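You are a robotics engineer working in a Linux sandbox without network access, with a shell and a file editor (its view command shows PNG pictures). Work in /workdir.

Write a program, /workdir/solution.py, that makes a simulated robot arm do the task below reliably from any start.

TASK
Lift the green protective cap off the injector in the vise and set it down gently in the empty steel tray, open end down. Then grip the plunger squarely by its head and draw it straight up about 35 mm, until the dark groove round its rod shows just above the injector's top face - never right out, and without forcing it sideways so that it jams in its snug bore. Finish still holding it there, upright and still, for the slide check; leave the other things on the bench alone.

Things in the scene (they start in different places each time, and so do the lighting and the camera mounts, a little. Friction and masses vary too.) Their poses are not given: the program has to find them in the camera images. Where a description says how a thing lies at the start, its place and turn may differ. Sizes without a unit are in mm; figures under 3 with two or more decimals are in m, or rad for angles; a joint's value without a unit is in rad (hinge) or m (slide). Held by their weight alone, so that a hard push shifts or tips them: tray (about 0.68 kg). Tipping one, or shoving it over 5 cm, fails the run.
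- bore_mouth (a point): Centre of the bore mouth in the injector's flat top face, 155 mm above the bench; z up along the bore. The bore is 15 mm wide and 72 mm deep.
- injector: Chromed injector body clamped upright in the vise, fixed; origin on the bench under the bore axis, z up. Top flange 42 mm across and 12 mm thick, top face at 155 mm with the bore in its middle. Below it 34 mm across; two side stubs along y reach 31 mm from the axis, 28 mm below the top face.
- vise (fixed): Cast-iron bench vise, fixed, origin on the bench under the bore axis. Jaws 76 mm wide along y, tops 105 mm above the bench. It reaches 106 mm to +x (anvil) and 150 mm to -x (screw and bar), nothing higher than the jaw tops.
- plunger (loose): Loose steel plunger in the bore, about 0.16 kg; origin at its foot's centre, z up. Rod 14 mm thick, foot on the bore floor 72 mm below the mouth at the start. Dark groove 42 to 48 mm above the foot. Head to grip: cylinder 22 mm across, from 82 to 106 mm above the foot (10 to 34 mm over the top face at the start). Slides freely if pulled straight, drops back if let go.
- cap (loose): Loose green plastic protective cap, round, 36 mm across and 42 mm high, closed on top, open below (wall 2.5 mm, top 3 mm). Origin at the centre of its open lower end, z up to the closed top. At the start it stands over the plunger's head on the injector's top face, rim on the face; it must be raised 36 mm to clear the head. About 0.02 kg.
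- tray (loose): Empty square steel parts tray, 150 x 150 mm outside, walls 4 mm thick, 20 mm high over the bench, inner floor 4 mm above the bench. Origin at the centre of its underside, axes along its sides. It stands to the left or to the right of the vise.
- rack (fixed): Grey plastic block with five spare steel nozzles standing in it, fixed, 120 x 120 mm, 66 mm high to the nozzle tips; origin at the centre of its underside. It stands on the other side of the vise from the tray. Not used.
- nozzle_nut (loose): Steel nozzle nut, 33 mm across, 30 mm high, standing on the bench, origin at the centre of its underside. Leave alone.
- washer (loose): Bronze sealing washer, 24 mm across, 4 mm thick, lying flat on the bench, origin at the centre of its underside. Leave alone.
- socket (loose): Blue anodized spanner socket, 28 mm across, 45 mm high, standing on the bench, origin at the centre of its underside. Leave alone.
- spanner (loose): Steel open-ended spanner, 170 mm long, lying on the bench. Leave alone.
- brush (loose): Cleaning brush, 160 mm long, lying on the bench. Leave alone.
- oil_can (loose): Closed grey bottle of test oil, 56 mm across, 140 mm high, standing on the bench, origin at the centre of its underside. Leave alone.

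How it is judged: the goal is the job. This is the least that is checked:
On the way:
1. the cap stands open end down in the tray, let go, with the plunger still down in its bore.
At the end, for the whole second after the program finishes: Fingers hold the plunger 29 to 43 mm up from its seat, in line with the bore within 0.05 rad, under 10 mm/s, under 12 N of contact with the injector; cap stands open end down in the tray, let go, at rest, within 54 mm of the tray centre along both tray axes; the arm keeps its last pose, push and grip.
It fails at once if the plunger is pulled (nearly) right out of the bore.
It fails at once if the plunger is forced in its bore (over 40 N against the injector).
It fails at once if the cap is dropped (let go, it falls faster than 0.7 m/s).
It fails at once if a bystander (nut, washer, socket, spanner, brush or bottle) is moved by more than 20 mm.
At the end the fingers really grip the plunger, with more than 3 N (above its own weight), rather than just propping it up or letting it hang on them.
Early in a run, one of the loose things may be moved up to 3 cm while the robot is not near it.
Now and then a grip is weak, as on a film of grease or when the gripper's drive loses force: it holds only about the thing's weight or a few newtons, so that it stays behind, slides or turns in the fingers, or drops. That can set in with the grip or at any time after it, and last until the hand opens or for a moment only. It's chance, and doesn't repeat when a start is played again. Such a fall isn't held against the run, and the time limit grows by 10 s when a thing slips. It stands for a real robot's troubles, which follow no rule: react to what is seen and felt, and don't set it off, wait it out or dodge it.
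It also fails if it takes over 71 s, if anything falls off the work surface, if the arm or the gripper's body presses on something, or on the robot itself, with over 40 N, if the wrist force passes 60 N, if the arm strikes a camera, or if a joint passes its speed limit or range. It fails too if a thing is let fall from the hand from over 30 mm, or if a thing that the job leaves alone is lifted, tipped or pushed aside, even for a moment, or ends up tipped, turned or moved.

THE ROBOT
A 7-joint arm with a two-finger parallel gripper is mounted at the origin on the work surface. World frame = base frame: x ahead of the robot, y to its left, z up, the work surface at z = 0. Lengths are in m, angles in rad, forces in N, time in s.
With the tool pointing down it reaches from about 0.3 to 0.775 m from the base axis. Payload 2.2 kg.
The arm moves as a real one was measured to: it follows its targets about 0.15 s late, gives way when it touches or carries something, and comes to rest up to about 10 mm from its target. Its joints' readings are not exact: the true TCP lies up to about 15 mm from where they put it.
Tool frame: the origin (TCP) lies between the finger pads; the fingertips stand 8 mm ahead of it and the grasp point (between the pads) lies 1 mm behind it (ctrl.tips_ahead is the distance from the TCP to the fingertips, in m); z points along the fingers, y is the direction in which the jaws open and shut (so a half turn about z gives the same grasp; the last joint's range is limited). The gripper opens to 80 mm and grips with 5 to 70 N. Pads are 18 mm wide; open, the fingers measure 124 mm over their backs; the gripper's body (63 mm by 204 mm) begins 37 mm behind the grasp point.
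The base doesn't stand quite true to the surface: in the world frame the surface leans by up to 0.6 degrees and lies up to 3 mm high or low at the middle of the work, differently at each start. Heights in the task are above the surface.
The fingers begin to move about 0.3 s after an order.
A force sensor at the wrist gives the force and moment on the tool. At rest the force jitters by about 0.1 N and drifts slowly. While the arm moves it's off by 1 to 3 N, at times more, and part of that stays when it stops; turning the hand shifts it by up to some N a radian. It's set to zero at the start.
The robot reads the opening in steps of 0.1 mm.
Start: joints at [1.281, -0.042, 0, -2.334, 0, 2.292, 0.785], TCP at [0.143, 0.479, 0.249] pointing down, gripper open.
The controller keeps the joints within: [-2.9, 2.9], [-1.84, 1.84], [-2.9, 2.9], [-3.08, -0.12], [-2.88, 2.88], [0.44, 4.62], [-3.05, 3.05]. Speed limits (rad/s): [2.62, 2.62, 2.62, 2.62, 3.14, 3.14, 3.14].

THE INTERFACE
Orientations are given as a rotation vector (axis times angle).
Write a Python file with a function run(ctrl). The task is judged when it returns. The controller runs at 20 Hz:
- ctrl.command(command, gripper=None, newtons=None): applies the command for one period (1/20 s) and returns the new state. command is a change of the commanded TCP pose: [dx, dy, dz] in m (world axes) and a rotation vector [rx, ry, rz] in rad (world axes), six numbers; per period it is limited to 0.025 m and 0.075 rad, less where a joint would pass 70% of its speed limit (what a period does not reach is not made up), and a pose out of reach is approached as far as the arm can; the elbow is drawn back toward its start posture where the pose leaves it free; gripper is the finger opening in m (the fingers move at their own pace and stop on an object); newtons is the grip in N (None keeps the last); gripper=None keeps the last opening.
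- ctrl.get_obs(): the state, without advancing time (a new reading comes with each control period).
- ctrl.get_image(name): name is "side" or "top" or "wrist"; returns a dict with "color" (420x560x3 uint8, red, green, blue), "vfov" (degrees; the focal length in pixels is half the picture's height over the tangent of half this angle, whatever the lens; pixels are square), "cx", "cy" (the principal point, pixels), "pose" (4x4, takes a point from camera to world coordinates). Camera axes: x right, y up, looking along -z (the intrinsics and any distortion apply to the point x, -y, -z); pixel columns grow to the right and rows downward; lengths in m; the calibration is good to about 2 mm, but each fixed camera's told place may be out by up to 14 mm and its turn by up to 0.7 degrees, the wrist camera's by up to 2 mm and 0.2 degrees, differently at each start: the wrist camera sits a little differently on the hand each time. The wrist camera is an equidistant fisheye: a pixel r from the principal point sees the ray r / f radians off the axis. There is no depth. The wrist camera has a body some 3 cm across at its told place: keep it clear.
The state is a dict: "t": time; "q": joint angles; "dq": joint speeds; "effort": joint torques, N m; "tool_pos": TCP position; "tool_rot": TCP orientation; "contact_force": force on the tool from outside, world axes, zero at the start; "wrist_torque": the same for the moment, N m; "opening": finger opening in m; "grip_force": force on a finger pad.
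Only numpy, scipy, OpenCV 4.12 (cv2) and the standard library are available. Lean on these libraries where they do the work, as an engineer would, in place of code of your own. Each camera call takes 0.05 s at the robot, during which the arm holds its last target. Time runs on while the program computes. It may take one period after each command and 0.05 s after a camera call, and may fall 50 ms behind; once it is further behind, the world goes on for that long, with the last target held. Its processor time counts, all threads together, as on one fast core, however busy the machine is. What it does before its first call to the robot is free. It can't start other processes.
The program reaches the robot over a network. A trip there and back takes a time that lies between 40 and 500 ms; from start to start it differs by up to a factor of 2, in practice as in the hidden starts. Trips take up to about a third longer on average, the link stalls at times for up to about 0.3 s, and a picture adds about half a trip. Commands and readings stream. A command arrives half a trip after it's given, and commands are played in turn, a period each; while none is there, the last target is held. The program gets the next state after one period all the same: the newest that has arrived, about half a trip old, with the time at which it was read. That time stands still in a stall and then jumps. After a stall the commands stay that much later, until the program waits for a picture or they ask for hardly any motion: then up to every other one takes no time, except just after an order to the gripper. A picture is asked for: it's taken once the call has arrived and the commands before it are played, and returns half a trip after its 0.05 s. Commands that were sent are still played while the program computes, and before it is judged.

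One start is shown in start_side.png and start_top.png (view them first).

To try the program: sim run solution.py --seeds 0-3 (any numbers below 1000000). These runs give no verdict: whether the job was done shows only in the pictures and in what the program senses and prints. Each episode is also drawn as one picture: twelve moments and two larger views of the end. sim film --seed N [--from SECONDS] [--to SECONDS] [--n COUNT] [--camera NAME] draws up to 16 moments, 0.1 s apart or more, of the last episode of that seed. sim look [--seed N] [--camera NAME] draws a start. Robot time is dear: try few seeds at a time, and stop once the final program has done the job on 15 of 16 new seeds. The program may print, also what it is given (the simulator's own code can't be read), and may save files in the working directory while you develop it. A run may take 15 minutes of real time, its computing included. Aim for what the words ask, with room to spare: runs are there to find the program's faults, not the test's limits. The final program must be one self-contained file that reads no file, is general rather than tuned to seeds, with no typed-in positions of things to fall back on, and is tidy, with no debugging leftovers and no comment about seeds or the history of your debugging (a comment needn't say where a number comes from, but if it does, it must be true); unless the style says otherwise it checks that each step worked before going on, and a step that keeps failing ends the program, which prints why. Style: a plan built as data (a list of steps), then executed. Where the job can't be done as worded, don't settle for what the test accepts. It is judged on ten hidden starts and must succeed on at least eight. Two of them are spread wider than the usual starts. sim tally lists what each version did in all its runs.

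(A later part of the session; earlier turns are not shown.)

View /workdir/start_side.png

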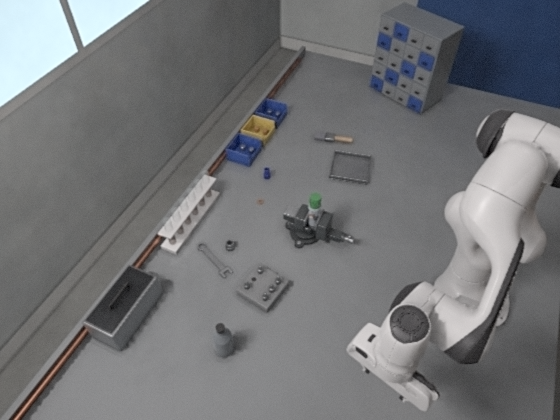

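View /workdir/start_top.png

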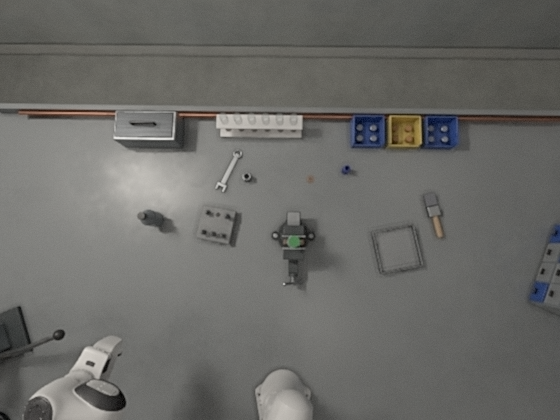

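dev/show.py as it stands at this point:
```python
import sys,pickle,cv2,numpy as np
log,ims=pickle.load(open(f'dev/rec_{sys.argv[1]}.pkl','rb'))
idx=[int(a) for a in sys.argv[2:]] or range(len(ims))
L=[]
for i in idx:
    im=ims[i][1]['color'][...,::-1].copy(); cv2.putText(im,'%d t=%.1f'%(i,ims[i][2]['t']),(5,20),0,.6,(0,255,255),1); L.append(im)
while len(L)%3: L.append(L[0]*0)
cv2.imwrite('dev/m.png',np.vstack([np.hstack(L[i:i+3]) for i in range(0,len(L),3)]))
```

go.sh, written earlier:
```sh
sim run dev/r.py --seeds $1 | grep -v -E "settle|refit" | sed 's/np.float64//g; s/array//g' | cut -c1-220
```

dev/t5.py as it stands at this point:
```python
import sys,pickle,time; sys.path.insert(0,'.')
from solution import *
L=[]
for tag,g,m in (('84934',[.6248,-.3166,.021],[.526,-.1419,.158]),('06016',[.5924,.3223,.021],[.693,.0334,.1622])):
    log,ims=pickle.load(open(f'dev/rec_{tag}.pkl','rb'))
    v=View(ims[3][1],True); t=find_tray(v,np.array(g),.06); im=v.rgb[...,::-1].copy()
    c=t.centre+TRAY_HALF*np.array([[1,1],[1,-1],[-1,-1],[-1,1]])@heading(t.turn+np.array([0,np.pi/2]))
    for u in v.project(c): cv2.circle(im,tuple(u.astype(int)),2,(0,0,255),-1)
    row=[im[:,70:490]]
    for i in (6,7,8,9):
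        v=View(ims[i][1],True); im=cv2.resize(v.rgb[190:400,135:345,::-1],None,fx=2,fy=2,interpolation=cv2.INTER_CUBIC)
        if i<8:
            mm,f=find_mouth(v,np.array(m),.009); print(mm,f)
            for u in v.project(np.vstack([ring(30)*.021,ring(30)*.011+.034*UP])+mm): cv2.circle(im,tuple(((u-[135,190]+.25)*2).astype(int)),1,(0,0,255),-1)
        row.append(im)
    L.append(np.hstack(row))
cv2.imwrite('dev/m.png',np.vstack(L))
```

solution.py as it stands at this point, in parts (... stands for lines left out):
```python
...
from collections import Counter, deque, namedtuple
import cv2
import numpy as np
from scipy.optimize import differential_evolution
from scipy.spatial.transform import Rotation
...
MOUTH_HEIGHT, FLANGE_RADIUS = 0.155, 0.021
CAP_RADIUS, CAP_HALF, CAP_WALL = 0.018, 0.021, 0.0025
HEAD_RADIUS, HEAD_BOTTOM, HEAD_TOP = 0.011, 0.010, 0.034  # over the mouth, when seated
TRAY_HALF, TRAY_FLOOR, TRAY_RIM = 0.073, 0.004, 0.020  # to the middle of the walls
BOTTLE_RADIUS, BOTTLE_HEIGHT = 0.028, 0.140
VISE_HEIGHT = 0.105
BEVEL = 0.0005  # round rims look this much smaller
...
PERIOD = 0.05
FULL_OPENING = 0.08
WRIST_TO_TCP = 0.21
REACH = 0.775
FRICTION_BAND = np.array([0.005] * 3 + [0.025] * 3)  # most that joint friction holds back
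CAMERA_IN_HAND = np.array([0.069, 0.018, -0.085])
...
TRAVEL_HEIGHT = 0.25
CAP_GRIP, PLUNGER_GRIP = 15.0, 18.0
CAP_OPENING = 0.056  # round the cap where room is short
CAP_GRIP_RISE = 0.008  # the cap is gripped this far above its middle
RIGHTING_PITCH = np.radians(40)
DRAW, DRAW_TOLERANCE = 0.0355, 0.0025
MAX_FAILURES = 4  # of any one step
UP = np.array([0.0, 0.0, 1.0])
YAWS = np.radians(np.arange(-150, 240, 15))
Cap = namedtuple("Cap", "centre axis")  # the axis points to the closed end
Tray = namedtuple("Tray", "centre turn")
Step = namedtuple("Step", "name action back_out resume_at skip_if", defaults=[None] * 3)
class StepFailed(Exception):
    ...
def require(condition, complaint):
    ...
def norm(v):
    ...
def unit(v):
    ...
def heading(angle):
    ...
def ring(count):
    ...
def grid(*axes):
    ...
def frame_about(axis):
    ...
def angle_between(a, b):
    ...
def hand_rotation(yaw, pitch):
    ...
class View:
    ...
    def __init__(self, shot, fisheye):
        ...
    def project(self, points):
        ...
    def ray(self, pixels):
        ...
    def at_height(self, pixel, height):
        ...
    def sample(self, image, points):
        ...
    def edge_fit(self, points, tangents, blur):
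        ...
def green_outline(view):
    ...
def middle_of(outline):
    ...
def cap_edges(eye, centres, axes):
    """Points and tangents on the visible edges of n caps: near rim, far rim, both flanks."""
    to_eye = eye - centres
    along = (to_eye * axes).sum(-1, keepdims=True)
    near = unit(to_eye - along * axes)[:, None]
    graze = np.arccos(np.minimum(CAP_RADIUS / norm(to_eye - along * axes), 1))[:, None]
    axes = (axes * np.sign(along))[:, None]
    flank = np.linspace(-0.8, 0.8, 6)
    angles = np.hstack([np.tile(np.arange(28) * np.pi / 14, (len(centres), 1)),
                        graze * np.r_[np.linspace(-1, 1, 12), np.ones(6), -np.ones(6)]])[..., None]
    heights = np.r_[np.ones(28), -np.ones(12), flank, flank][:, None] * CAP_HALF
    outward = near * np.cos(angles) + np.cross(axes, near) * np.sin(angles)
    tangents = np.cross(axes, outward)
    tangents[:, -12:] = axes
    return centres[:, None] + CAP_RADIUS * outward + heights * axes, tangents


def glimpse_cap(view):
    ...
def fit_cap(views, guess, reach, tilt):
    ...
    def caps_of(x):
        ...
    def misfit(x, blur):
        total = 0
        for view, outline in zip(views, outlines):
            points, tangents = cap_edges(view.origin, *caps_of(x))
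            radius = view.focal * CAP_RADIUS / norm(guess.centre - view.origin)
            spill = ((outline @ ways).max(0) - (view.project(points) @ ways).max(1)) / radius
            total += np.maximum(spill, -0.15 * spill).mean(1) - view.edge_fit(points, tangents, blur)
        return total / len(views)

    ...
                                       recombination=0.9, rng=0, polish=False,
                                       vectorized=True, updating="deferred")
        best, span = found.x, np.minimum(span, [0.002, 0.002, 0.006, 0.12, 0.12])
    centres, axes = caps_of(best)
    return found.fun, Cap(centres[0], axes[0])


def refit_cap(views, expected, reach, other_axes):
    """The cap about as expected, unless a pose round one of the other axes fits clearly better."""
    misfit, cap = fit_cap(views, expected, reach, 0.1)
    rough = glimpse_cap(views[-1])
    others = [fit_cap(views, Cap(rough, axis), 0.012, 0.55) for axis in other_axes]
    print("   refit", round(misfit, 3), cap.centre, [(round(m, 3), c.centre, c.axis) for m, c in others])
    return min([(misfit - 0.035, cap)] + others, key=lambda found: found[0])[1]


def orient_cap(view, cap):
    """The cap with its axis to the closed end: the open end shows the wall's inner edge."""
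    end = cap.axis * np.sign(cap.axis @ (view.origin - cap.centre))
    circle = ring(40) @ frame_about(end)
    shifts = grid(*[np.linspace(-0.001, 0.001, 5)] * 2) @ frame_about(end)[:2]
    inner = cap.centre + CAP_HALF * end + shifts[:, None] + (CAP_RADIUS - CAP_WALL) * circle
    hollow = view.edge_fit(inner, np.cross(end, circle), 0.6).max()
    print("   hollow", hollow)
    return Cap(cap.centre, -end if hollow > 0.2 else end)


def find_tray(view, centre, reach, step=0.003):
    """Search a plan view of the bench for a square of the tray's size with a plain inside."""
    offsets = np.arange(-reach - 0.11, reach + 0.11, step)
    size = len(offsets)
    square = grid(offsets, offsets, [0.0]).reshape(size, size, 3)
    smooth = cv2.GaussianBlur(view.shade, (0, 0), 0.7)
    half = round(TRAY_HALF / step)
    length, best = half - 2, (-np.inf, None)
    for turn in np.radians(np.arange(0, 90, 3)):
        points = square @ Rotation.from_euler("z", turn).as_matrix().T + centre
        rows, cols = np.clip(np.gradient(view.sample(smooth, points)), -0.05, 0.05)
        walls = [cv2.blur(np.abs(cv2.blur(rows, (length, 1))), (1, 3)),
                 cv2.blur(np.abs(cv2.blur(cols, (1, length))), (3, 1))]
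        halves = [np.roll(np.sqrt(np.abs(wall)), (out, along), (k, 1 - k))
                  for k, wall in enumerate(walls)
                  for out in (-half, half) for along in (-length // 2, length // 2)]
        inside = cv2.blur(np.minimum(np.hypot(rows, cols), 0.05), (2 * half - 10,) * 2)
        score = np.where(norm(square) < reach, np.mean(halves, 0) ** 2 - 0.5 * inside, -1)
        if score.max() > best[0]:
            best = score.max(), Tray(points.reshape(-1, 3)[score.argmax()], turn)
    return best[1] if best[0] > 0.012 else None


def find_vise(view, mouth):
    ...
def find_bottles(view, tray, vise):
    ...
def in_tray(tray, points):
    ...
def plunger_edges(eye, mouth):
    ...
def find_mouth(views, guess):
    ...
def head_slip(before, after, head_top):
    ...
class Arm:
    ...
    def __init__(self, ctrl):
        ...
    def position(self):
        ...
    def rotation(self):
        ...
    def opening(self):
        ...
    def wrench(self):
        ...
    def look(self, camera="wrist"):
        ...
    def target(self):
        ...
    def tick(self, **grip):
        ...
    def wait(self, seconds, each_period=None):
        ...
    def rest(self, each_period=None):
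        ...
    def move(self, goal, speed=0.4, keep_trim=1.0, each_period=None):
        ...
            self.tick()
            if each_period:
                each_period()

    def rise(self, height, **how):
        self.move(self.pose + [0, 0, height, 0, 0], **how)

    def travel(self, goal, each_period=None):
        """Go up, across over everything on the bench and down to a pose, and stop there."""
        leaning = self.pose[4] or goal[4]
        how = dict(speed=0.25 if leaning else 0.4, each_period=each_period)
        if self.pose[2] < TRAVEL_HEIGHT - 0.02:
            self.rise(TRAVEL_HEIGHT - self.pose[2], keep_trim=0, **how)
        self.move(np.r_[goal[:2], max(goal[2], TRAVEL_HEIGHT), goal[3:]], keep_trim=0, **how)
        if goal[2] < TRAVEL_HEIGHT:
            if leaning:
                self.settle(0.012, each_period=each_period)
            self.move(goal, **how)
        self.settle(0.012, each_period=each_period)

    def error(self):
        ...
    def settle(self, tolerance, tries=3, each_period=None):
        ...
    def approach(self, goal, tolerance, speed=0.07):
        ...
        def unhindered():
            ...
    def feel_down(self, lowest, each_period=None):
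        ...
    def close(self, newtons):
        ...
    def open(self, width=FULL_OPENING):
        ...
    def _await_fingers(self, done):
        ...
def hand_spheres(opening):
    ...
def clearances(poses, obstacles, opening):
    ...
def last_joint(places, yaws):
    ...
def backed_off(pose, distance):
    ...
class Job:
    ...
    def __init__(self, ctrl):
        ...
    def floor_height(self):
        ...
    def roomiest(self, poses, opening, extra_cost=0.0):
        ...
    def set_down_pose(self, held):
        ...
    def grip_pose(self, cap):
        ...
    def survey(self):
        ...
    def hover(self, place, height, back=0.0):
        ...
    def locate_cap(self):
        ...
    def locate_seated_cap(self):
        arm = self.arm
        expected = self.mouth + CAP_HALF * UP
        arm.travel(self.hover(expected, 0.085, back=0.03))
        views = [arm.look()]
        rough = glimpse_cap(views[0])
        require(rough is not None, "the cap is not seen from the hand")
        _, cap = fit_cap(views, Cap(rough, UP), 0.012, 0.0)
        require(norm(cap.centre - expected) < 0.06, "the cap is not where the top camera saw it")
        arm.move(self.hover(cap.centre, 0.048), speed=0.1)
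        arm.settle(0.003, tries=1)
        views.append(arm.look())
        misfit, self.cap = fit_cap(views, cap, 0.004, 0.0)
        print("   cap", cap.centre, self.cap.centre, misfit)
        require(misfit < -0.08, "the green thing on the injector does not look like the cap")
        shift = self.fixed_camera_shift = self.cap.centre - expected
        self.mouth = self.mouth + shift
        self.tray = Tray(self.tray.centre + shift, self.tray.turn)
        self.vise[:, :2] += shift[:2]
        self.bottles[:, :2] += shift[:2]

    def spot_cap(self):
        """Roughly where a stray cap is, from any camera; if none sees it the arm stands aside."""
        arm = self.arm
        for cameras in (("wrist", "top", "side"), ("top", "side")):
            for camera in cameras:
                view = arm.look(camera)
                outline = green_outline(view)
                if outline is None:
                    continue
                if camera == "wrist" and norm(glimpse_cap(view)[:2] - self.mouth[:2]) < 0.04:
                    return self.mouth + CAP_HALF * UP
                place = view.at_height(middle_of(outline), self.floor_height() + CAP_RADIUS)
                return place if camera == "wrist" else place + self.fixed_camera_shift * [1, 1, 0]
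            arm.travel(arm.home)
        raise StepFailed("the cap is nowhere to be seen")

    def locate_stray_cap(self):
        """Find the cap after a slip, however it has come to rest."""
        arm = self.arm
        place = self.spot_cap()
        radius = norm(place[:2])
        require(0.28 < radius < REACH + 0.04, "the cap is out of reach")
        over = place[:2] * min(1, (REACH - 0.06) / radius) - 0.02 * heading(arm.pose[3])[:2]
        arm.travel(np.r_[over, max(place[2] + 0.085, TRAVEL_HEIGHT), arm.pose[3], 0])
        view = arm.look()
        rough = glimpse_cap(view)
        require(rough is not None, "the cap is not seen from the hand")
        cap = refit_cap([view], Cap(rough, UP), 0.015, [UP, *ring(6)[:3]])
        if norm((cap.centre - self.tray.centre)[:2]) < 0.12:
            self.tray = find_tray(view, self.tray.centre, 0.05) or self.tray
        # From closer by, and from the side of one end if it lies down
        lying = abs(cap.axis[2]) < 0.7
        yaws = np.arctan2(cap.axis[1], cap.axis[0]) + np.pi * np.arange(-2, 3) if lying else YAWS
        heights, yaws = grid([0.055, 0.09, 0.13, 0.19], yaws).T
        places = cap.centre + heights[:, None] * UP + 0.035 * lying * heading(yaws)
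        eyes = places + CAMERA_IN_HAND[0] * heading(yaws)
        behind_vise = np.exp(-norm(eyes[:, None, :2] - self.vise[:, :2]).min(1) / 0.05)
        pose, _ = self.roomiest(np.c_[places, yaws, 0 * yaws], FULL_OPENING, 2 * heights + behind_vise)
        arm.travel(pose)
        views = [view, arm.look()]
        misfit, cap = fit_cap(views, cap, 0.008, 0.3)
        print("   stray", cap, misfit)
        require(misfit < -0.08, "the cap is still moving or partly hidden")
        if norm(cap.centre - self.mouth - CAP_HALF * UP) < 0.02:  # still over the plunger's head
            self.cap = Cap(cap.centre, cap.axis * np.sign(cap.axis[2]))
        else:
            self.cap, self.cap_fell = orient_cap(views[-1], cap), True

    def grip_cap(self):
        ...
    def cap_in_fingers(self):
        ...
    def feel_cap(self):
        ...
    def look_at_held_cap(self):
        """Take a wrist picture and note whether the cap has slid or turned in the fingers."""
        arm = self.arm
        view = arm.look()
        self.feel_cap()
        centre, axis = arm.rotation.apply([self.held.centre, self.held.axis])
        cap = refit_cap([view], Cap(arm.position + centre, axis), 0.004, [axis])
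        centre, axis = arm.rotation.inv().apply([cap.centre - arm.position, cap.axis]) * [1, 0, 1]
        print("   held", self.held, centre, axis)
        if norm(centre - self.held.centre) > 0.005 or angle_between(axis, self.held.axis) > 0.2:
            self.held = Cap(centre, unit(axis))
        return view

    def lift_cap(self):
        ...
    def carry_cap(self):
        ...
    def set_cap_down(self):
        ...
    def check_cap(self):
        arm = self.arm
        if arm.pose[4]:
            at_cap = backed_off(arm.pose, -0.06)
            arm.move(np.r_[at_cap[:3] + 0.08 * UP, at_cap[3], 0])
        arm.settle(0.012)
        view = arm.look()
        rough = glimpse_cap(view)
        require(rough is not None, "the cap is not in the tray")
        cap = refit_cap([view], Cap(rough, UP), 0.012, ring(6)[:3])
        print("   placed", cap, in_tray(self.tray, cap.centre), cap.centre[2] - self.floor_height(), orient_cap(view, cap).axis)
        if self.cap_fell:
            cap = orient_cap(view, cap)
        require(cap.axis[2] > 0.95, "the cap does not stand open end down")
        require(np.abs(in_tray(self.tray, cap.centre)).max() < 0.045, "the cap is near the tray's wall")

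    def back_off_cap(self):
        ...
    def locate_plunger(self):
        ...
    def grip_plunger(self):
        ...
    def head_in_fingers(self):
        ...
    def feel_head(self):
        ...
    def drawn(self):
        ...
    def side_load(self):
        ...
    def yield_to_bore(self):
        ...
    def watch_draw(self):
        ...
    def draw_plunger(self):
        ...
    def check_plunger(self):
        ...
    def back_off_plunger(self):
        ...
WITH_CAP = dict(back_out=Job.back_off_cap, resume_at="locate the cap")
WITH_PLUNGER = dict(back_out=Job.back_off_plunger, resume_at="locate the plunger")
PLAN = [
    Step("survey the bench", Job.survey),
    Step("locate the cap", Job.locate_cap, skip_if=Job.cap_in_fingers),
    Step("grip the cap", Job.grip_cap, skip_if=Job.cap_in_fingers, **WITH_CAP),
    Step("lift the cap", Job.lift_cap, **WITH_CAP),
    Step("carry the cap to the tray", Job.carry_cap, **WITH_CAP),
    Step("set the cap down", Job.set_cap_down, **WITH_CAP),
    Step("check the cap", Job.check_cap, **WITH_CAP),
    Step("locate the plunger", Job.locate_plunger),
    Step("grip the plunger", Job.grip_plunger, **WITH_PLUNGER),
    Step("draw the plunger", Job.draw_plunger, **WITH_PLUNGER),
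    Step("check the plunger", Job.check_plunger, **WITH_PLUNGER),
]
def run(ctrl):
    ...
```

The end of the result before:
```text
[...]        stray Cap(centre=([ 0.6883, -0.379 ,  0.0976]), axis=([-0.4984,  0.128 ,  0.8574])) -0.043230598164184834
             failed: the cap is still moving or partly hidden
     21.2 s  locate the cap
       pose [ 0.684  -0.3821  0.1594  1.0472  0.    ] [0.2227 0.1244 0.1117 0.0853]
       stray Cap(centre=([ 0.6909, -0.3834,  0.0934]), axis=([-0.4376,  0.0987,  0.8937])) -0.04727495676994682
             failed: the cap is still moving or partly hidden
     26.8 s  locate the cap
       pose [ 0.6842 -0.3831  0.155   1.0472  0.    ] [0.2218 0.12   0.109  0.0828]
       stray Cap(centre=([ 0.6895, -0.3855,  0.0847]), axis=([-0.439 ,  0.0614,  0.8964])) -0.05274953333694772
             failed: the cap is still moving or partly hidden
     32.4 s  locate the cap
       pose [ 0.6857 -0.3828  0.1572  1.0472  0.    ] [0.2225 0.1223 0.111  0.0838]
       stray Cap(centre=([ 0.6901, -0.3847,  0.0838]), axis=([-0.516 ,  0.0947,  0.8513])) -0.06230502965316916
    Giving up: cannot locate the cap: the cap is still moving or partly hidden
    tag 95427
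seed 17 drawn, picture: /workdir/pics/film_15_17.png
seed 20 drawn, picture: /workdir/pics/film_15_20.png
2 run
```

```bash
cd /workdir && cp dev/rec_51719.pkl dev/rec_d4.pkl; cp dev/rec_95427.pkl dev/rec_d5.pkl; python3 dev/show.py d4 8 9 10; cp dev/m.png dev/m1.png; python3 dev/show.py d5 3 4 5; python3 -c "
import cv2,numpy as np
cv2.imwrite('dev/m.png',np.vstack([cv2.imread('dev/m1.png'),cv2.imread('dev/m.png')]))"; python3 dev/plot.py d5 0 12
```

View /workdir/dev/m.png

View /workdir/dev/p.png

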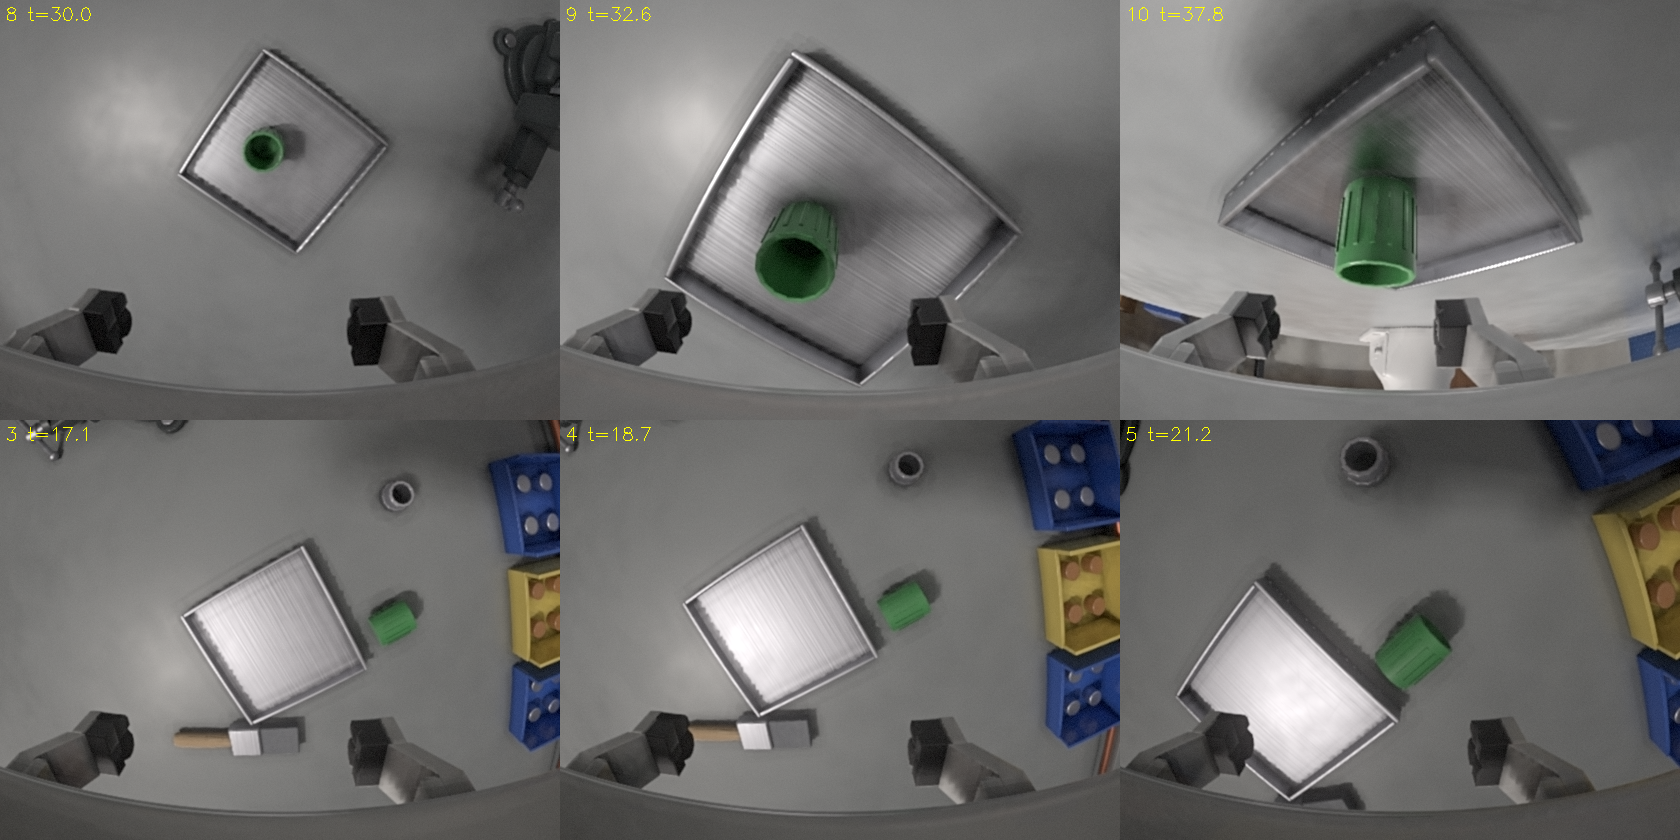

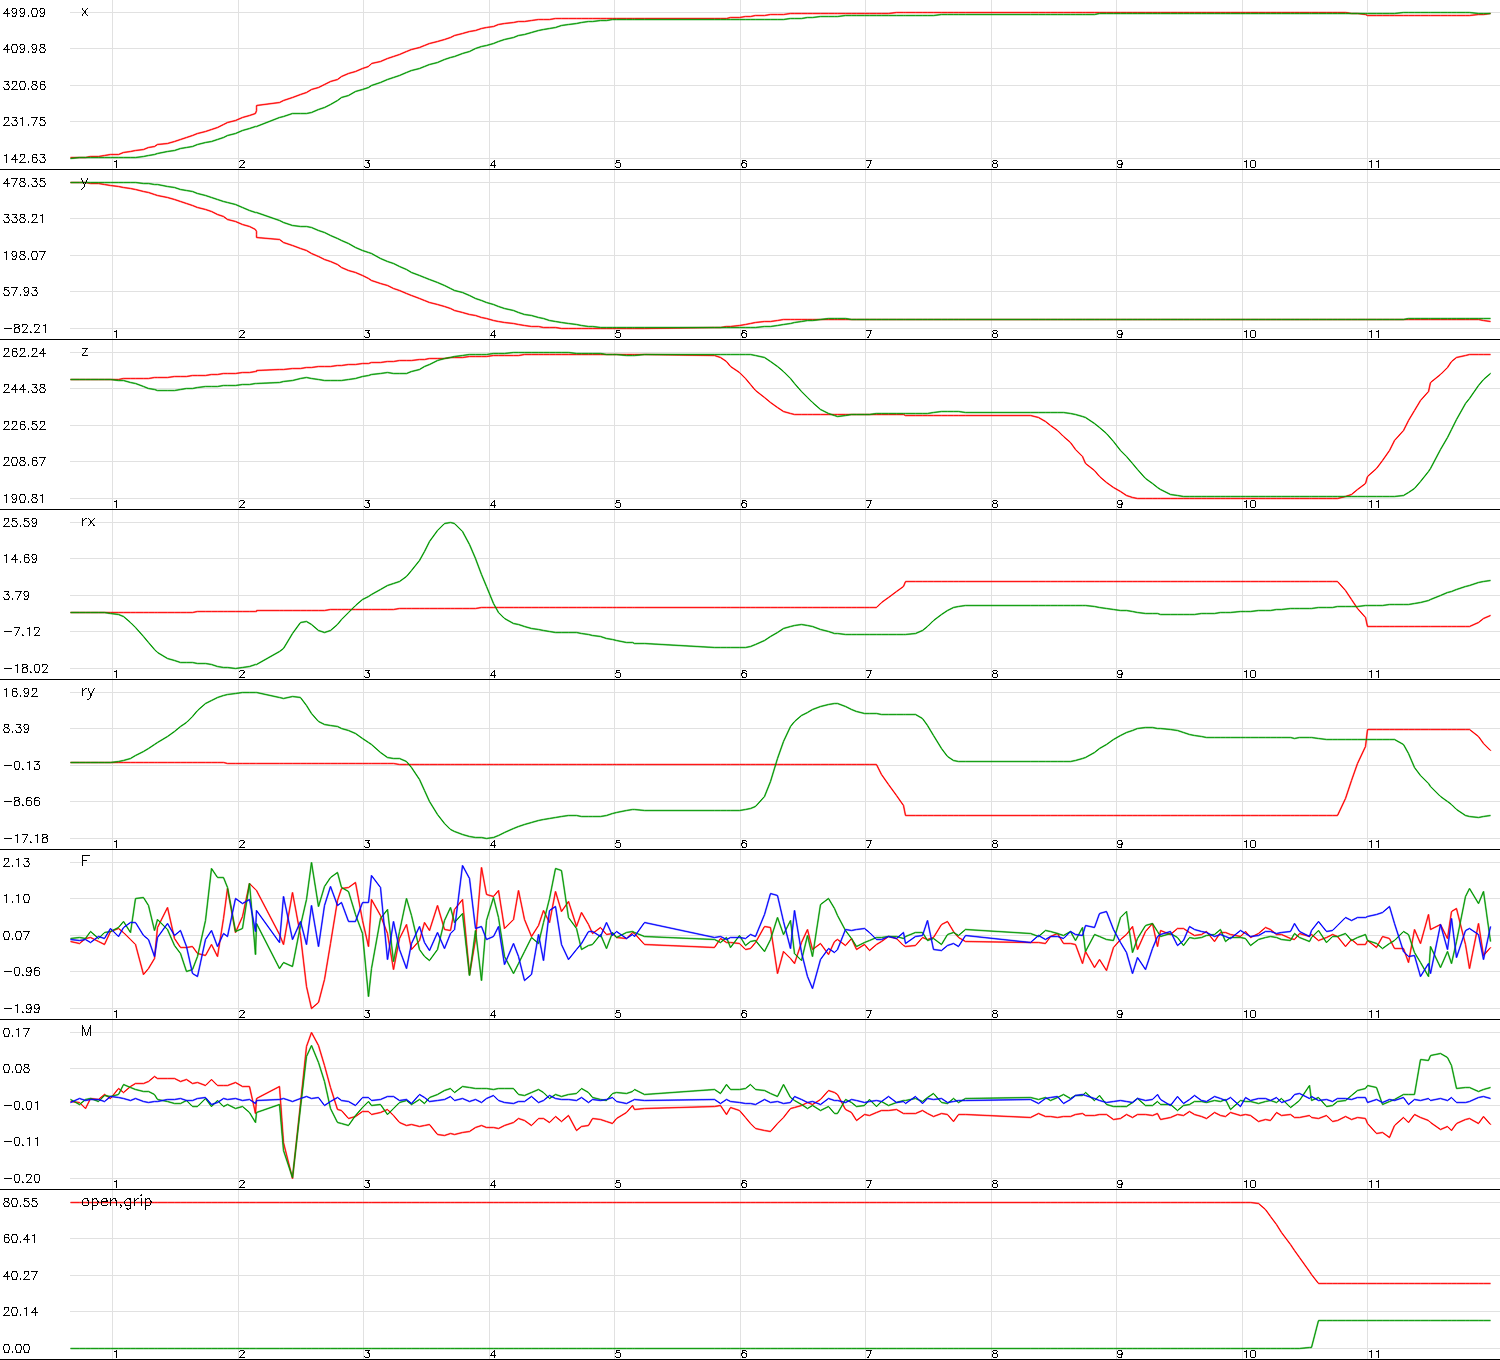

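```bash
cd /workdir && python3 - <<'E'
s=open('solution.py').read()
def sub(a,b,new):
    global s
    i=s.index(a); j=s.index(b,i) if b else len(s); s=s[:i]+new+s[j:]
def rep(a,b):
    global s
    assert a in s,a
    s=s.replace(a,b)
rep("leaning = self.pose[4] or goal[4]","leaning = max(abs(self.pose[4]), abs(goal[4])) > 0.05")
rep("""            total += np.maximum(spill, -0.15 * spill).mean(1) - view.edge_fit(points, tangents, blur)""",
"""            total += (np.minimum(np.maximum(spill, -0.15 * spill), 0.12).mean(1)
                      - view.edge_fit(points, tangents, blur))""")
sub('''    """The cap with its axis to''',"def find_tray",'''    """The cap with its axis to the closed end: the open end is darker inside than on its rim."""
    end = cap.axis * np.sign(cap.axis @ (view.origin - cap.centre))
    radii = np.r_[CAP_RADIUS - 0.6 * CAP_WALL, np.linspace(0.3, 0.7, 4) * CAP_RADIUS]
    circles = radii[:, None, None] * (ring(40) @ frame_about(end))
    shade = view.sample(view.shade, cap.centre + CAP_HALF * end + circles)
    darker = np.median(shade[0] - shade[1:])
    print("   hollow", darker)
    return Cap(cap.centre, -end if darker > 0.15 else end)


''')
rep('''        arm = self.arm
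        if self.cap_in_fingers():
            return
''','''        arm = self.arm
        arm.rest()
        if self.cap_in_fingers():
            return
''')
open('solution.py','w').write(s)
E
cat > dev/t6.py <<'E'
import sys,pickle,time; sys.path.insert(0,'.')
from solution import *
np.set_printoptions(precision=3,suppress=True)
def V(tag,i): return View(pickle.load(open(f'dev/rec_{tag}.pkl','rb'))[1][i][1],True)
for tag,i in (('d5',4),('d5',7),('d2',4),('d1',4),('d4',8)):
    v=V(tag,i); r=glimpse_cap(v); print(tag,i,r)
    b=v.at_height(middle_of(green_outline(v)),0.028)
    for ax in [UP,*ring(6)[:3]]:
        m,c=fit_cap([v],Cap(r,ax),.012,.55); m2,c2=fit_cap([v],Cap(b,ax),.006,.55); print('  ',round(m,3),c.centre,c.axis,'|',round(m2,3),c2.centre,c2.axis)
print(fit_cap([V('d4',10)],Cap(np.array([.4088,.2548,.0394]),UP),.01,.1))
print('open')
for tag,i,ax in (('d4',9,UP),('d4',13,UP),('d2',5,np.array([.97,.243,0])),('d4',10,UP)):
    v=V(tag,i); m,c=fit_cap([v],Cap(glimpse_cap(v),ax),.012,.2); print(m,c); orient_cap(v,c)
print('closed')
for tag,i in (('9',1),('9',2),('9',5),('06016',2),('06016',5),('84934',5),('d2',8),('86953',5),('d4',1),('d4',2),('d5',2),('d1',2)):
    v=V(tag,i); m,c=fit_cap([v],Cap(glimpse_cap(v),UP),.012,.1); print(round(m,3),c.centre,end=''); orient_cap(v,c)
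E
python3 dev/t6.py
```

```text
d5 4 [ 0.687 -0.392  0.06 ]
   -0.191 [ 0.679 -0.381  0.1  ] [0.025 0.294 0.956] | -0.165 [ 0.686 -0.395  0.05 ] [0.512 0.411 0.754]
   -0.211 [ 0.691 -0.398  0.04 ] [0.937 0.316 0.149] | -0.209 [ 0.691 -0.398  0.041] [0.934 0.32  0.157]
   -0.169 [ 0.691 -0.401  0.031] [0.848 0.362 0.387] | -0.167 [ 0.691 -0.401  0.031] [0.848 0.364 0.386]
   -0.211 [ 0.696 -0.4    0.022] [-0.278  0.933 -0.229] | -0.21 [ 0.697 -0.4    0.02 ] [-0.278  0.933 -0.229]
d5 7 [ 0.688 -0.394  0.058]
   -0.184 [ 0.683 -0.388  0.083] [0.185 0.321 0.929] | -0.178 [ 0.687 -0.396  0.051] [0.501 0.364 0.785]
   -0.207 [ 0.691 -0.398  0.04 ] [0.954 0.269 0.135] | -0.205 [ 0.691 -0.398  0.041] [0.951 0.267 0.158]
   -0.161 [ 0.688 -0.397  0.043] [0.805 0.342 0.486] | -0.166 [ 0.69  -0.401  0.032] [0.841 0.346 0.416]
   -0.194 [ 0.695 -0.401  0.017] [-0.33   0.926 -0.182] | -0.194 [ 0.696 -0.402  0.013] [-0.311  0.935 -0.173]
d2 4 [0.407 0.274 0.053]
   -0.229 [0.407 0.274 0.061] [0.52  0.152 0.841] | -0.219 [0.407 0.274 0.043] [-0.484 -0.052  0.874]
   -0.239 [0.405 0.274 0.058] [ 0.924  0.247 -0.292] | -0.271 [0.403 0.272 0.023] [0.969 0.242 0.056]
   -0.227 [0.406 0.274 0.059] [ 0.9    0.34  -0.273] | -0.215 [0.403 0.273 0.042] [0.797 0.227 0.56 ]
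   -0.242 [0.406 0.277 0.031] [-0.281  0.958  0.06 ] | -0.236 [0.403 0.275 0.027] [-0.251  0.965 -0.08 ]
d1 4 [0.553 0.107 0.044]
   -0.172 [0.555 0.109 0.052] [ 0.076 -0.353  0.933] | -0.169 [0.555 0.109 0.05 ] [ 0.073 -0.37   0.926]
   -0.171 [0.549 0.109 0.006] [ 0.977 -0.111 -0.182] | -0.168 [0.549 0.108 0.006] [ 0.975 -0.13  -0.182]
   -0.214 [0.552 0.107 0.029] [0.117 0.992 0.051] | -0.213 [0.552 0.107 0.029] [0.117 0.992 0.049]
   -0.179 [0.553 0.105 0.04 ] [ 0.082  0.98  -0.184] | -0.199 [0.553 0.107 0.034] [ 0.117  0.99  -0.078]
d4 8 [0.401 0.253 0.004]
   -0.322 [0.407 0.253 0.043] [ 0.243 -0.066  0.968] | -0.322 [0.407 0.253 0.045] [ 0.242 -0.066  0.968]
   -0.179 [ 0.402  0.254 -0.011] [ 0.881  0.47  -0.049] | -0.178 [0.404 0.254 0.004] [ 0.913  0.4   -0.079]
   -0.193 [ 0.397  0.251 -0.037] [ 0.664  0.747 -0.025] | -0.158 [0.401 0.253 0.005] [ 0.661  0.736 -0.145]
   -0.198 [ 0.394  0.254 -0.036] [-0.316  0.938  0.142] | -0.163 [0.402 0.252 0.004] [-0.759  0.604  0.241]
(np.float64(-0.20341089491653808), Cap(centre=array([0.412, 0.253, 0.033]), axis=array([-0.043,  0.015,  0.999])))
open
-0.2627977811550822 Cap(centre=array([0.404, 0.255, 0.032]), axis=array([-0.098,  0.021,  0.995]))
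   hollow 0.48821497
-0.2681744144439306 Cap(centre=array([0.404, 0.255, 0.031]), axis=array([-0.102,  0.005,  0.995]))
   hollow 0.5306711
-0.28947469873202103 Cap(centre=array([0.399, 0.275, 0.022]), axis=array([ 0.965,  0.26 , -0.042]))
   hollow 0.12585402
-0.21046719744556042 Cap(centre=array([0.407, 0.252, 0.032]), axis=array([-0.016,  0.019,  1.   ]))
   hollow 0.89144707
closed
-0.258 [ 0.526 -0.144  0.179]   hollow -0.000993967
-0.247 [ 0.527 -0.143  0.18 ]   hollow -0.04198265
-0.294 [ 0.647 -0.315  0.031]   hollow -0.016932487
-0.258 [0.694 0.035 0.185]   hollow -0.13632035
-0.275 [0.616 0.308 0.032]   hollow 0.02560711
-0.301 [ 0.646 -0.309  0.031]   hollow -0.028532028
-0.315 [0.46  0.241 0.021]   hollow 0.007853031
-0.231 [0.519 0.297 0.028]   hollow 0.0056898594
-0.24 [ 0.564 -0.026  0.189]   hollow -0.01153326
-0.24 [ 0.564 -0.025  0.189]   hollow -0.019946814
-0.261 [ 0.496 -0.049  0.182]   hollow -0.027426481
-0.263 [0.613 0.148 0.183]   hollow -0.0049157143
```

```bash
cd /workdir && python3 - <<'E'
s=open('solution.py').read()
def sub(a,b,new):
    global s
    i=s.index(a); j=s.index(b,i) if b else len(s); s=s[:i]+new+s[j:]
def rep(a,b):
    global s
    assert a in s,a
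    s=s.replace(a,b)
rep("darker > 0.15","darker > 0.075")
sub("def refit_cap","def orient_cap",'''def fit_resting_cap(views, place):
    """As fit_cap, for a cap that may stand or lie any way round; leaning poses are less likely."""
    fits = [fit_cap(views, Cap(place, UP), 0.012, 0.15)]
    fits += [fit_cap(views, Cap(place, axis), 0.012, 0.42) for axis in ring(8)[:4]]
    print("   resting", [(round(m, 3), c.centre.round(3), c.axis.round(2)) for m, c in fits])
    return min(fits, key=lambda fit: fit[0] + 0.1 * abs(fit[1].axis[2]) * norm(fit[1].axis[:2]))


''')
rep('''    angles = np.hstack([np.tile(np.arange(28) * np.pi / 14, (len(centres), 1)),
''','''    near_rim = np.where(np.abs(along) > CAP_HALF, np.pi, graze)  # whole if its face is in view
    angles = np.hstack([near_rim * np.linspace(-1, 1, 28),
''')
rep('''        cap = refit_cap([view], Cap(arm.position + centre, axis), 0.004, [axis])
        centre, axis''','''        as_gripped, _ = fit_cap([view], Cap(arm.position + centre, axis), 0.004, 0.1)
        misfit, cap = fit_cap([view], Cap(glimpse_cap(view), axis), 0.012, 0.55)
        centre, axis''')
rep('''        if norm(centre - self.held.centre) > 0.005 or angle_between(axis, self.held.axis) > 0.2:
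''','''        moved = norm(centre - self.held.centre) > 0.005 or angle_between(axis, self.held.axis) > 0.2
        print("   ", as_gripped, misfit)
        if moved and misfit < as_gripped - 0.02:
''')
rep("refit_cap([view], Cap(rough, UP), 0.012, ring(6)[:3])","fit_resting_cap([view], rough)[1]")
sub("    def spot_cap","        if norm(cap.centre - self.mouth",'''    def rough_cap_place(self, view):
        """Where a stray cap is seen: on the bench, unless its size puts it well above that."""
        outline = green_outline(view)
        if outline is None:
            return None
        on_bench = view.at_height(middle_of(outline), self.floor_height() + CAP_RADIUS)
        if not view.fisheye:
            return on_bench + self.fixed_camera_shift * [1, 1, 0]
        by_size = glimpse_cap(view)
        return by_size if by_size[2] > on_bench[2] + 0.065 else on_bench

    def spot_cap(self):
        """Look for the cap with each camera in turn; the arm stands aside if it hides it."""
        for cameras in (("wrist", "top", "side"), ("top", "side")):
            for camera in cameras:
                place = self.rough_cap_place(self.arm.look(camera))
                if place is not None:
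                    return place
            self.arm.travel(self.arm.home)
        raise StepFailed("the cap is nowhere to be seen")

    def viewing_pose(self, cap):
        """A pose close over the cap from which the camera sees one of its ends."""
        lying = abs(cap.axis[2]) < 0.7
        yaws = np.arctan2(cap.axis[1], cap.axis[0]) + np.pi * np.arange(-2, 3) if lying else YAWS
        heights, yaws = grid([0.06, 0.09, 0.13, 0.19], yaws).T
        places = cap.centre + heights[:, None] * UP + 0.025 * lying * heading(yaws)
        eyes = places + CAMERA_IN_HAND[0] * heading(yaws)
        behind_vise = np.exp(-norm(eyes[:, None, :2] - self.vise[:, :2]).min(1) / 0.05)
        cost = 2 * heights + lying * behind_vise + 5 * (norm(places[:, :2]) > REACH)
        return self.roomiest(np.c_[places, yaws, 0 * yaws], FULL_OPENING, cost)[0]

    def locate_stray_cap(self):
        """Find the cap after a slip, however it has come to rest."""
        arm = self.arm
        place = self.spot_cap()
        radius = norm(place[:2])
        require(0.28 < radius < REACH + 0.04, "the cap is out of reach")
        over = place[:2] * min(1, (REACH - 0.06) / radius)
        arm.travel(np.r_[over, max(place[2] + 0.085, TRAVEL_HEIGHT), arm.pose[3], 0])
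        views = [arm.look()]
        place = self.rough_cap_place(views[0])
        require(place is not None, "the cap is not seen from the hand")
        misfit, cap = fit_resting_cap(views, place)
        if norm((cap.centre - self.tray.centre)[:2]) < 0.12:
            self.tray = find_tray(views[0], self.tray.centre, 0.05) or self.tray
        for _ in range(2):
            arm.travel(self.viewing_pose(cap))
            views = [views[-1], arm.look()]
            misfit, cap = fit_resting_cap(views, cap.centre)
            if abs(cap.axis @ unit(views[-1].origin - cap.centre)) > 0.3:
                break
        print("   stray", cap, misfit)
        require(misfit < -0.1, "the cap is still moving or partly hidden")
''')
# short hops need no climb to the travel height
rep("    def travel(self, goal, each_period=None):","    def travel(self, goal, each_period=None):")
open('solution.py','w').write(s)
E
cat > dev/t6.py <<'E'
import sys,pickle,time; sys.path.insert(0,'.')
from solution import *
np.set_printoptions(precision=3,suppress=True)
def V(tag,i): return View(pickle.load(open(f'dev/rec_{tag}.pkl','rb'))[1][i][1],True)
for tag,i in (('d5',4),('d5',6),('d2',4),('d1',4),('d4',8)):
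    v=V(tag,i); b=v.at_height(middle_of(green_outline(v)),0.028)
    m,c=fit_resting_cap([v],b); print(tag,m,c); print(fit_resting_cap([v,V(tag,i+1)],c.centre))
for tag,i in (('9',5),('06016',5),('84934',5),('d2',8),('86953',5)):
    v=V(tag,i); print(fit_resting_cap([v],glimpse_cap(v)))
E
python3 dev/t6.py | grep -v "  resting";  (cat solution.py; echo DROP_AT=0.02; cat dev/drop.py dev/rec.py) > dev/r.py; sed -i 's/refit/resting/' dev/go.sh; sh dev/go.sh 17,20
```

```text
d5 -0.21106622323952684 Cap(centre=array([ 0.69 , -0.398,  0.041]), axis=array([0.946, 0.301, 0.122]))
(np.float64(-0.1999037143375243), Cap(centre=array([ 0.691, -0.4  ,  0.032]), axis=array([0.955, 0.293, 0.053])))
d5 -0.24979434728379385 Cap(centre=array([ 0.691, -0.398,  0.035]), axis=array([0.965, 0.263, 0.005]))
(np.float64(-0.21017086943163532), Cap(centre=array([ 0.691, -0.4  ,  0.031]), axis=array([0.971, 0.238, 0.033])))
d2 -0.27270141492288286 Cap(centre=array([0.403, 0.272, 0.023]), axis=array([0.969, 0.242, 0.054]))
(np.float64(-0.22656602888870864), Cap(centre=array([0.402, 0.275, 0.025]), axis=array([0.966, 0.257, 0.017])))
d1 -0.2131607967019498 Cap(centre=array([0.552, 0.107, 0.03 ]), axis=array([0.119, 0.992, 0.048]))
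(np.float64(-0.1707185957601422), Cap(centre=array([0.551, 0.107, 0.023]), axis=array([0.136, 0.99 , 0.036])))
d4 -0.31649664292179003 Cap(centre=array([0.409, 0.254, 0.046]), axis=array([ 0.131, -0.081,  0.988]))
(np.float64(-0.22601887905785012), Cap(centre=array([0.409, 0.254, 0.04 ]), axis=array([ 0.047, -0.036,  0.998])))
(np.float64(-0.2896018807608045), Cap(centre=array([ 0.647, -0.316,  0.032]), axis=array([-0.008,  0.046,  0.999])))
(np.float64(-0.2738428434156057), Cap(centre=array([0.617, 0.308, 0.032]), axis=array([-0.038, -0.025,  0.999])))
(np.float64(-0.29606530926216784), Cap(centre=array([ 0.646, -0.309,  0.03 ]), axis=array([-0.01 ,  0.07 ,  0.997])))
(np.float64(-0.31377295140998096), Cap(centre=array([0.46 , 0.241, 0.021]), axis=array([-0.067, -0.009,  0.998])))
(np.float64(-0.23027616359696226), Cap(centre=array([0.52 , 0.298, 0.03 ]), axis=array([-0.073,  0.021,  0.997])))
seed 17: stopped at 71.00 s: out of time (71.0 s, 3.78 s of it while the program computed)
  peaks (forces smoothed over 0.04 s; joint_speed as a share of its limit): {'wrist_N': 18.42, 'joint_speed': 0.42}
  printed:
      0.0 s  survey the bench
       pose [0.3811 0.258  0.033  2.0944 0.    ] [0.1825 0.0329 0.1405 0.082 ]
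      0.1 s  locate the cap
       cap [ 0.5641 -0.0272  0.1852] [ 0.5641 -0.0275  0.1849] -0.22139633574583845
      5.8 s  grip the cap
      9.3 s  lift the cap
     10.4 s  carry the cap to the tray
    INJECT
             failed: the cap is not between the fingers
     12.9 s  lift the cap
             failed: the cap is not between the fingers
     16.0 s  locate the cap
       pose [0.4069 0.2671 0.0956 3.405  0.    ] [0.1508 0.0592 0.147  0.0707]
       stray Cap(centre=([0.4306, 0.2738, 0.0278]), axis=([0.9477, 0.3038, 0.098 ])) -0.16319441997797762
       hollow 0.25814974
     21.7 s  grip the cap
       pose [0.4377 0.2761 0.0308 0.3102 0.6981] [ 0.1653 -0.006   0.0632  0.1561]
       relook [-0.0053 -0.0054 -0.0012]
             failed: the open hand has run into something
     36.0 s  locate the cap
       pose [0.4552 0.2773 0.0944 0.2523 0.    ] [0.158  0.0581 0.101  0.1468]
       stray Cap(centre=([0.4305, 0.2725, 0.0343]), axis=([0.962 , 0.2725, 0.0157])) -0.2262258463496754
       hollow -0.020680428
     40.0 s  grip the cap
       pose [0.4378 0.2745 0.0367 0.276  0.6981] [0.1623 0.0047 0.0709 0.1575]
       relook [-0.007  -0.0042 -0.0083]
             failed: the open hand has run into something
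     52.0 s  locate the cap
       pose [0.4496 0.278  0.0946 0.3218 0.    ] [0.1592 0.0583 0.1104 0.1352]
       stray Cap(centre=([0.425 , 0.2717, 0.0335]), axis=([0.9514, 0.3077, 0.0147])) -0.20910531469075283
       hollow -0.01147294
     56.0 s  grip the cap
       pose [0.4322 0.2741 0.0359 0.3129 0.6981] [0.1633 0.0051 0.0665 0.1505]
       relook [-0.0053 -0.0043 -0.0068]
             failed: the open hand has run into something
     67.4 s  locate the cap
       pose [0.4466 0.2775 0.09   0.3189 0.    ] [0.1577 0.0541 0.1129 0.1324]
    tag 51719
seed 20: stopped at 71.00 s: out of time (71.0 s, 3.61 s of it while the program computed)
  peaks (forces smoothed over 0.04 s; joint_speed as a share of its limit): {'wrist_N': 10.27, 'joint_speed': 0.56}
  printed:
      0.0 s  survey the bench
       pose [ 0.57   -0.3614  0.033   1.309   0.    ] [0.1712 0.0287 0.0477 0.0698]
      0.2 s  locate the cap
       cap [ 0.4946 -0.0485  0.184 ] [ 0.4943 -0.0501  0.1814] -0.21966393392601893
      6.7 s  grip the cap
      9.4 s  lift the cap
     10.5 s  carry the cap to the tray
    INJECT
             failed: the cap is not between the fingers
     15.6 s  locate the cap
       pose [ 0.7206 -0.3807  0.1365  0.2624  0.    ] [0.2033 0.1184 0.1465 0.0291]
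       stray Cap(centre=([ 0.6972, -0.3908,  0.0336]), axis=([ 0.9822,  0.1853, -0.0294])) -0.21067189201854547
       hollow 0.17543173
     22.4 s  grip the cap
       pose [ 0.6897 -0.3922  0.0361  0.1864 -0.6981] [0.193  0.0218 0.0028 0.038 ]
             failed: the arm does not reach its pose
     36.5 s  locate the cap
       pose [ 0.7215 -0.3884  0.1297  0.1753  0.    ] [0.2068 0.1143 0.1401 0.0226]
       stray Cap(centre=([ 0.6967, -0.3911,  0.0322]), axis=([0.9822, 0.1877, 0.0002])) -0.21967191841251577
       hollow 0.24006867
     42.6 s  grip the cap
       pose [ 0.6892 -0.3925  0.0345  0.1889 -0.6981] [0.1933 0.0205 0.0011 0.0388]
       relook [-0.0007  0.0028 -0.0009]
     53.4 s  lift the cap
     54.4 s  carry the cap to the tray
       held Cap(centre=([0.003 , 0.    , 0.0059]), axis=([-0.7704, -0.    , -0.6375])) [0.0018 0.     0.0092] [-0.7534 -0.     -0.6574]
        -0.3114959382386243 -0.31159843785530883
       tray Tray(centre=([ 0.5741, -0.3582,  0.0194]), turn=(0.20943951023931956)) Tray(centre=([ 0.5688, -0.3886,  0.0194]), turn=(0.2617993877991494))
     57.9 s  set the cap down
       pose [ 0.5852 -0.3882  0.0397  0.2618  0.6981] [0.166  0.0218 0.0402 0.024 ]
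       held Cap(centre=([0.003 , 0.    , 0.0059]), axis=([-0.7704, -0.    , -0.6375])) [0.0022 0.     0.0067] [-0.7237 -0.     -0.6893]
        -0.28750736457354786 -0.28814137242475024
       touch 0.024013191047232665
     66.0 s  check the cap
       hollow -0.0129106045
       placed Cap(centre=([ 0.5739, -0.3842,  0.0331]), axis=([-0.0245,  0.0401,  0.9989])) [0.0061 0.003 ] 0.02373191375512163 [-0.0245  0.0401  0.9989]
       hollow -0.0129106045
     69.4 s  locate the plunger
    tag 95427
seed 17 drawn, picture: /workdir/pics/film_17_17.png
seed 20 drawn, picture: /workdir/pics/film_17_20.png
2 run
```

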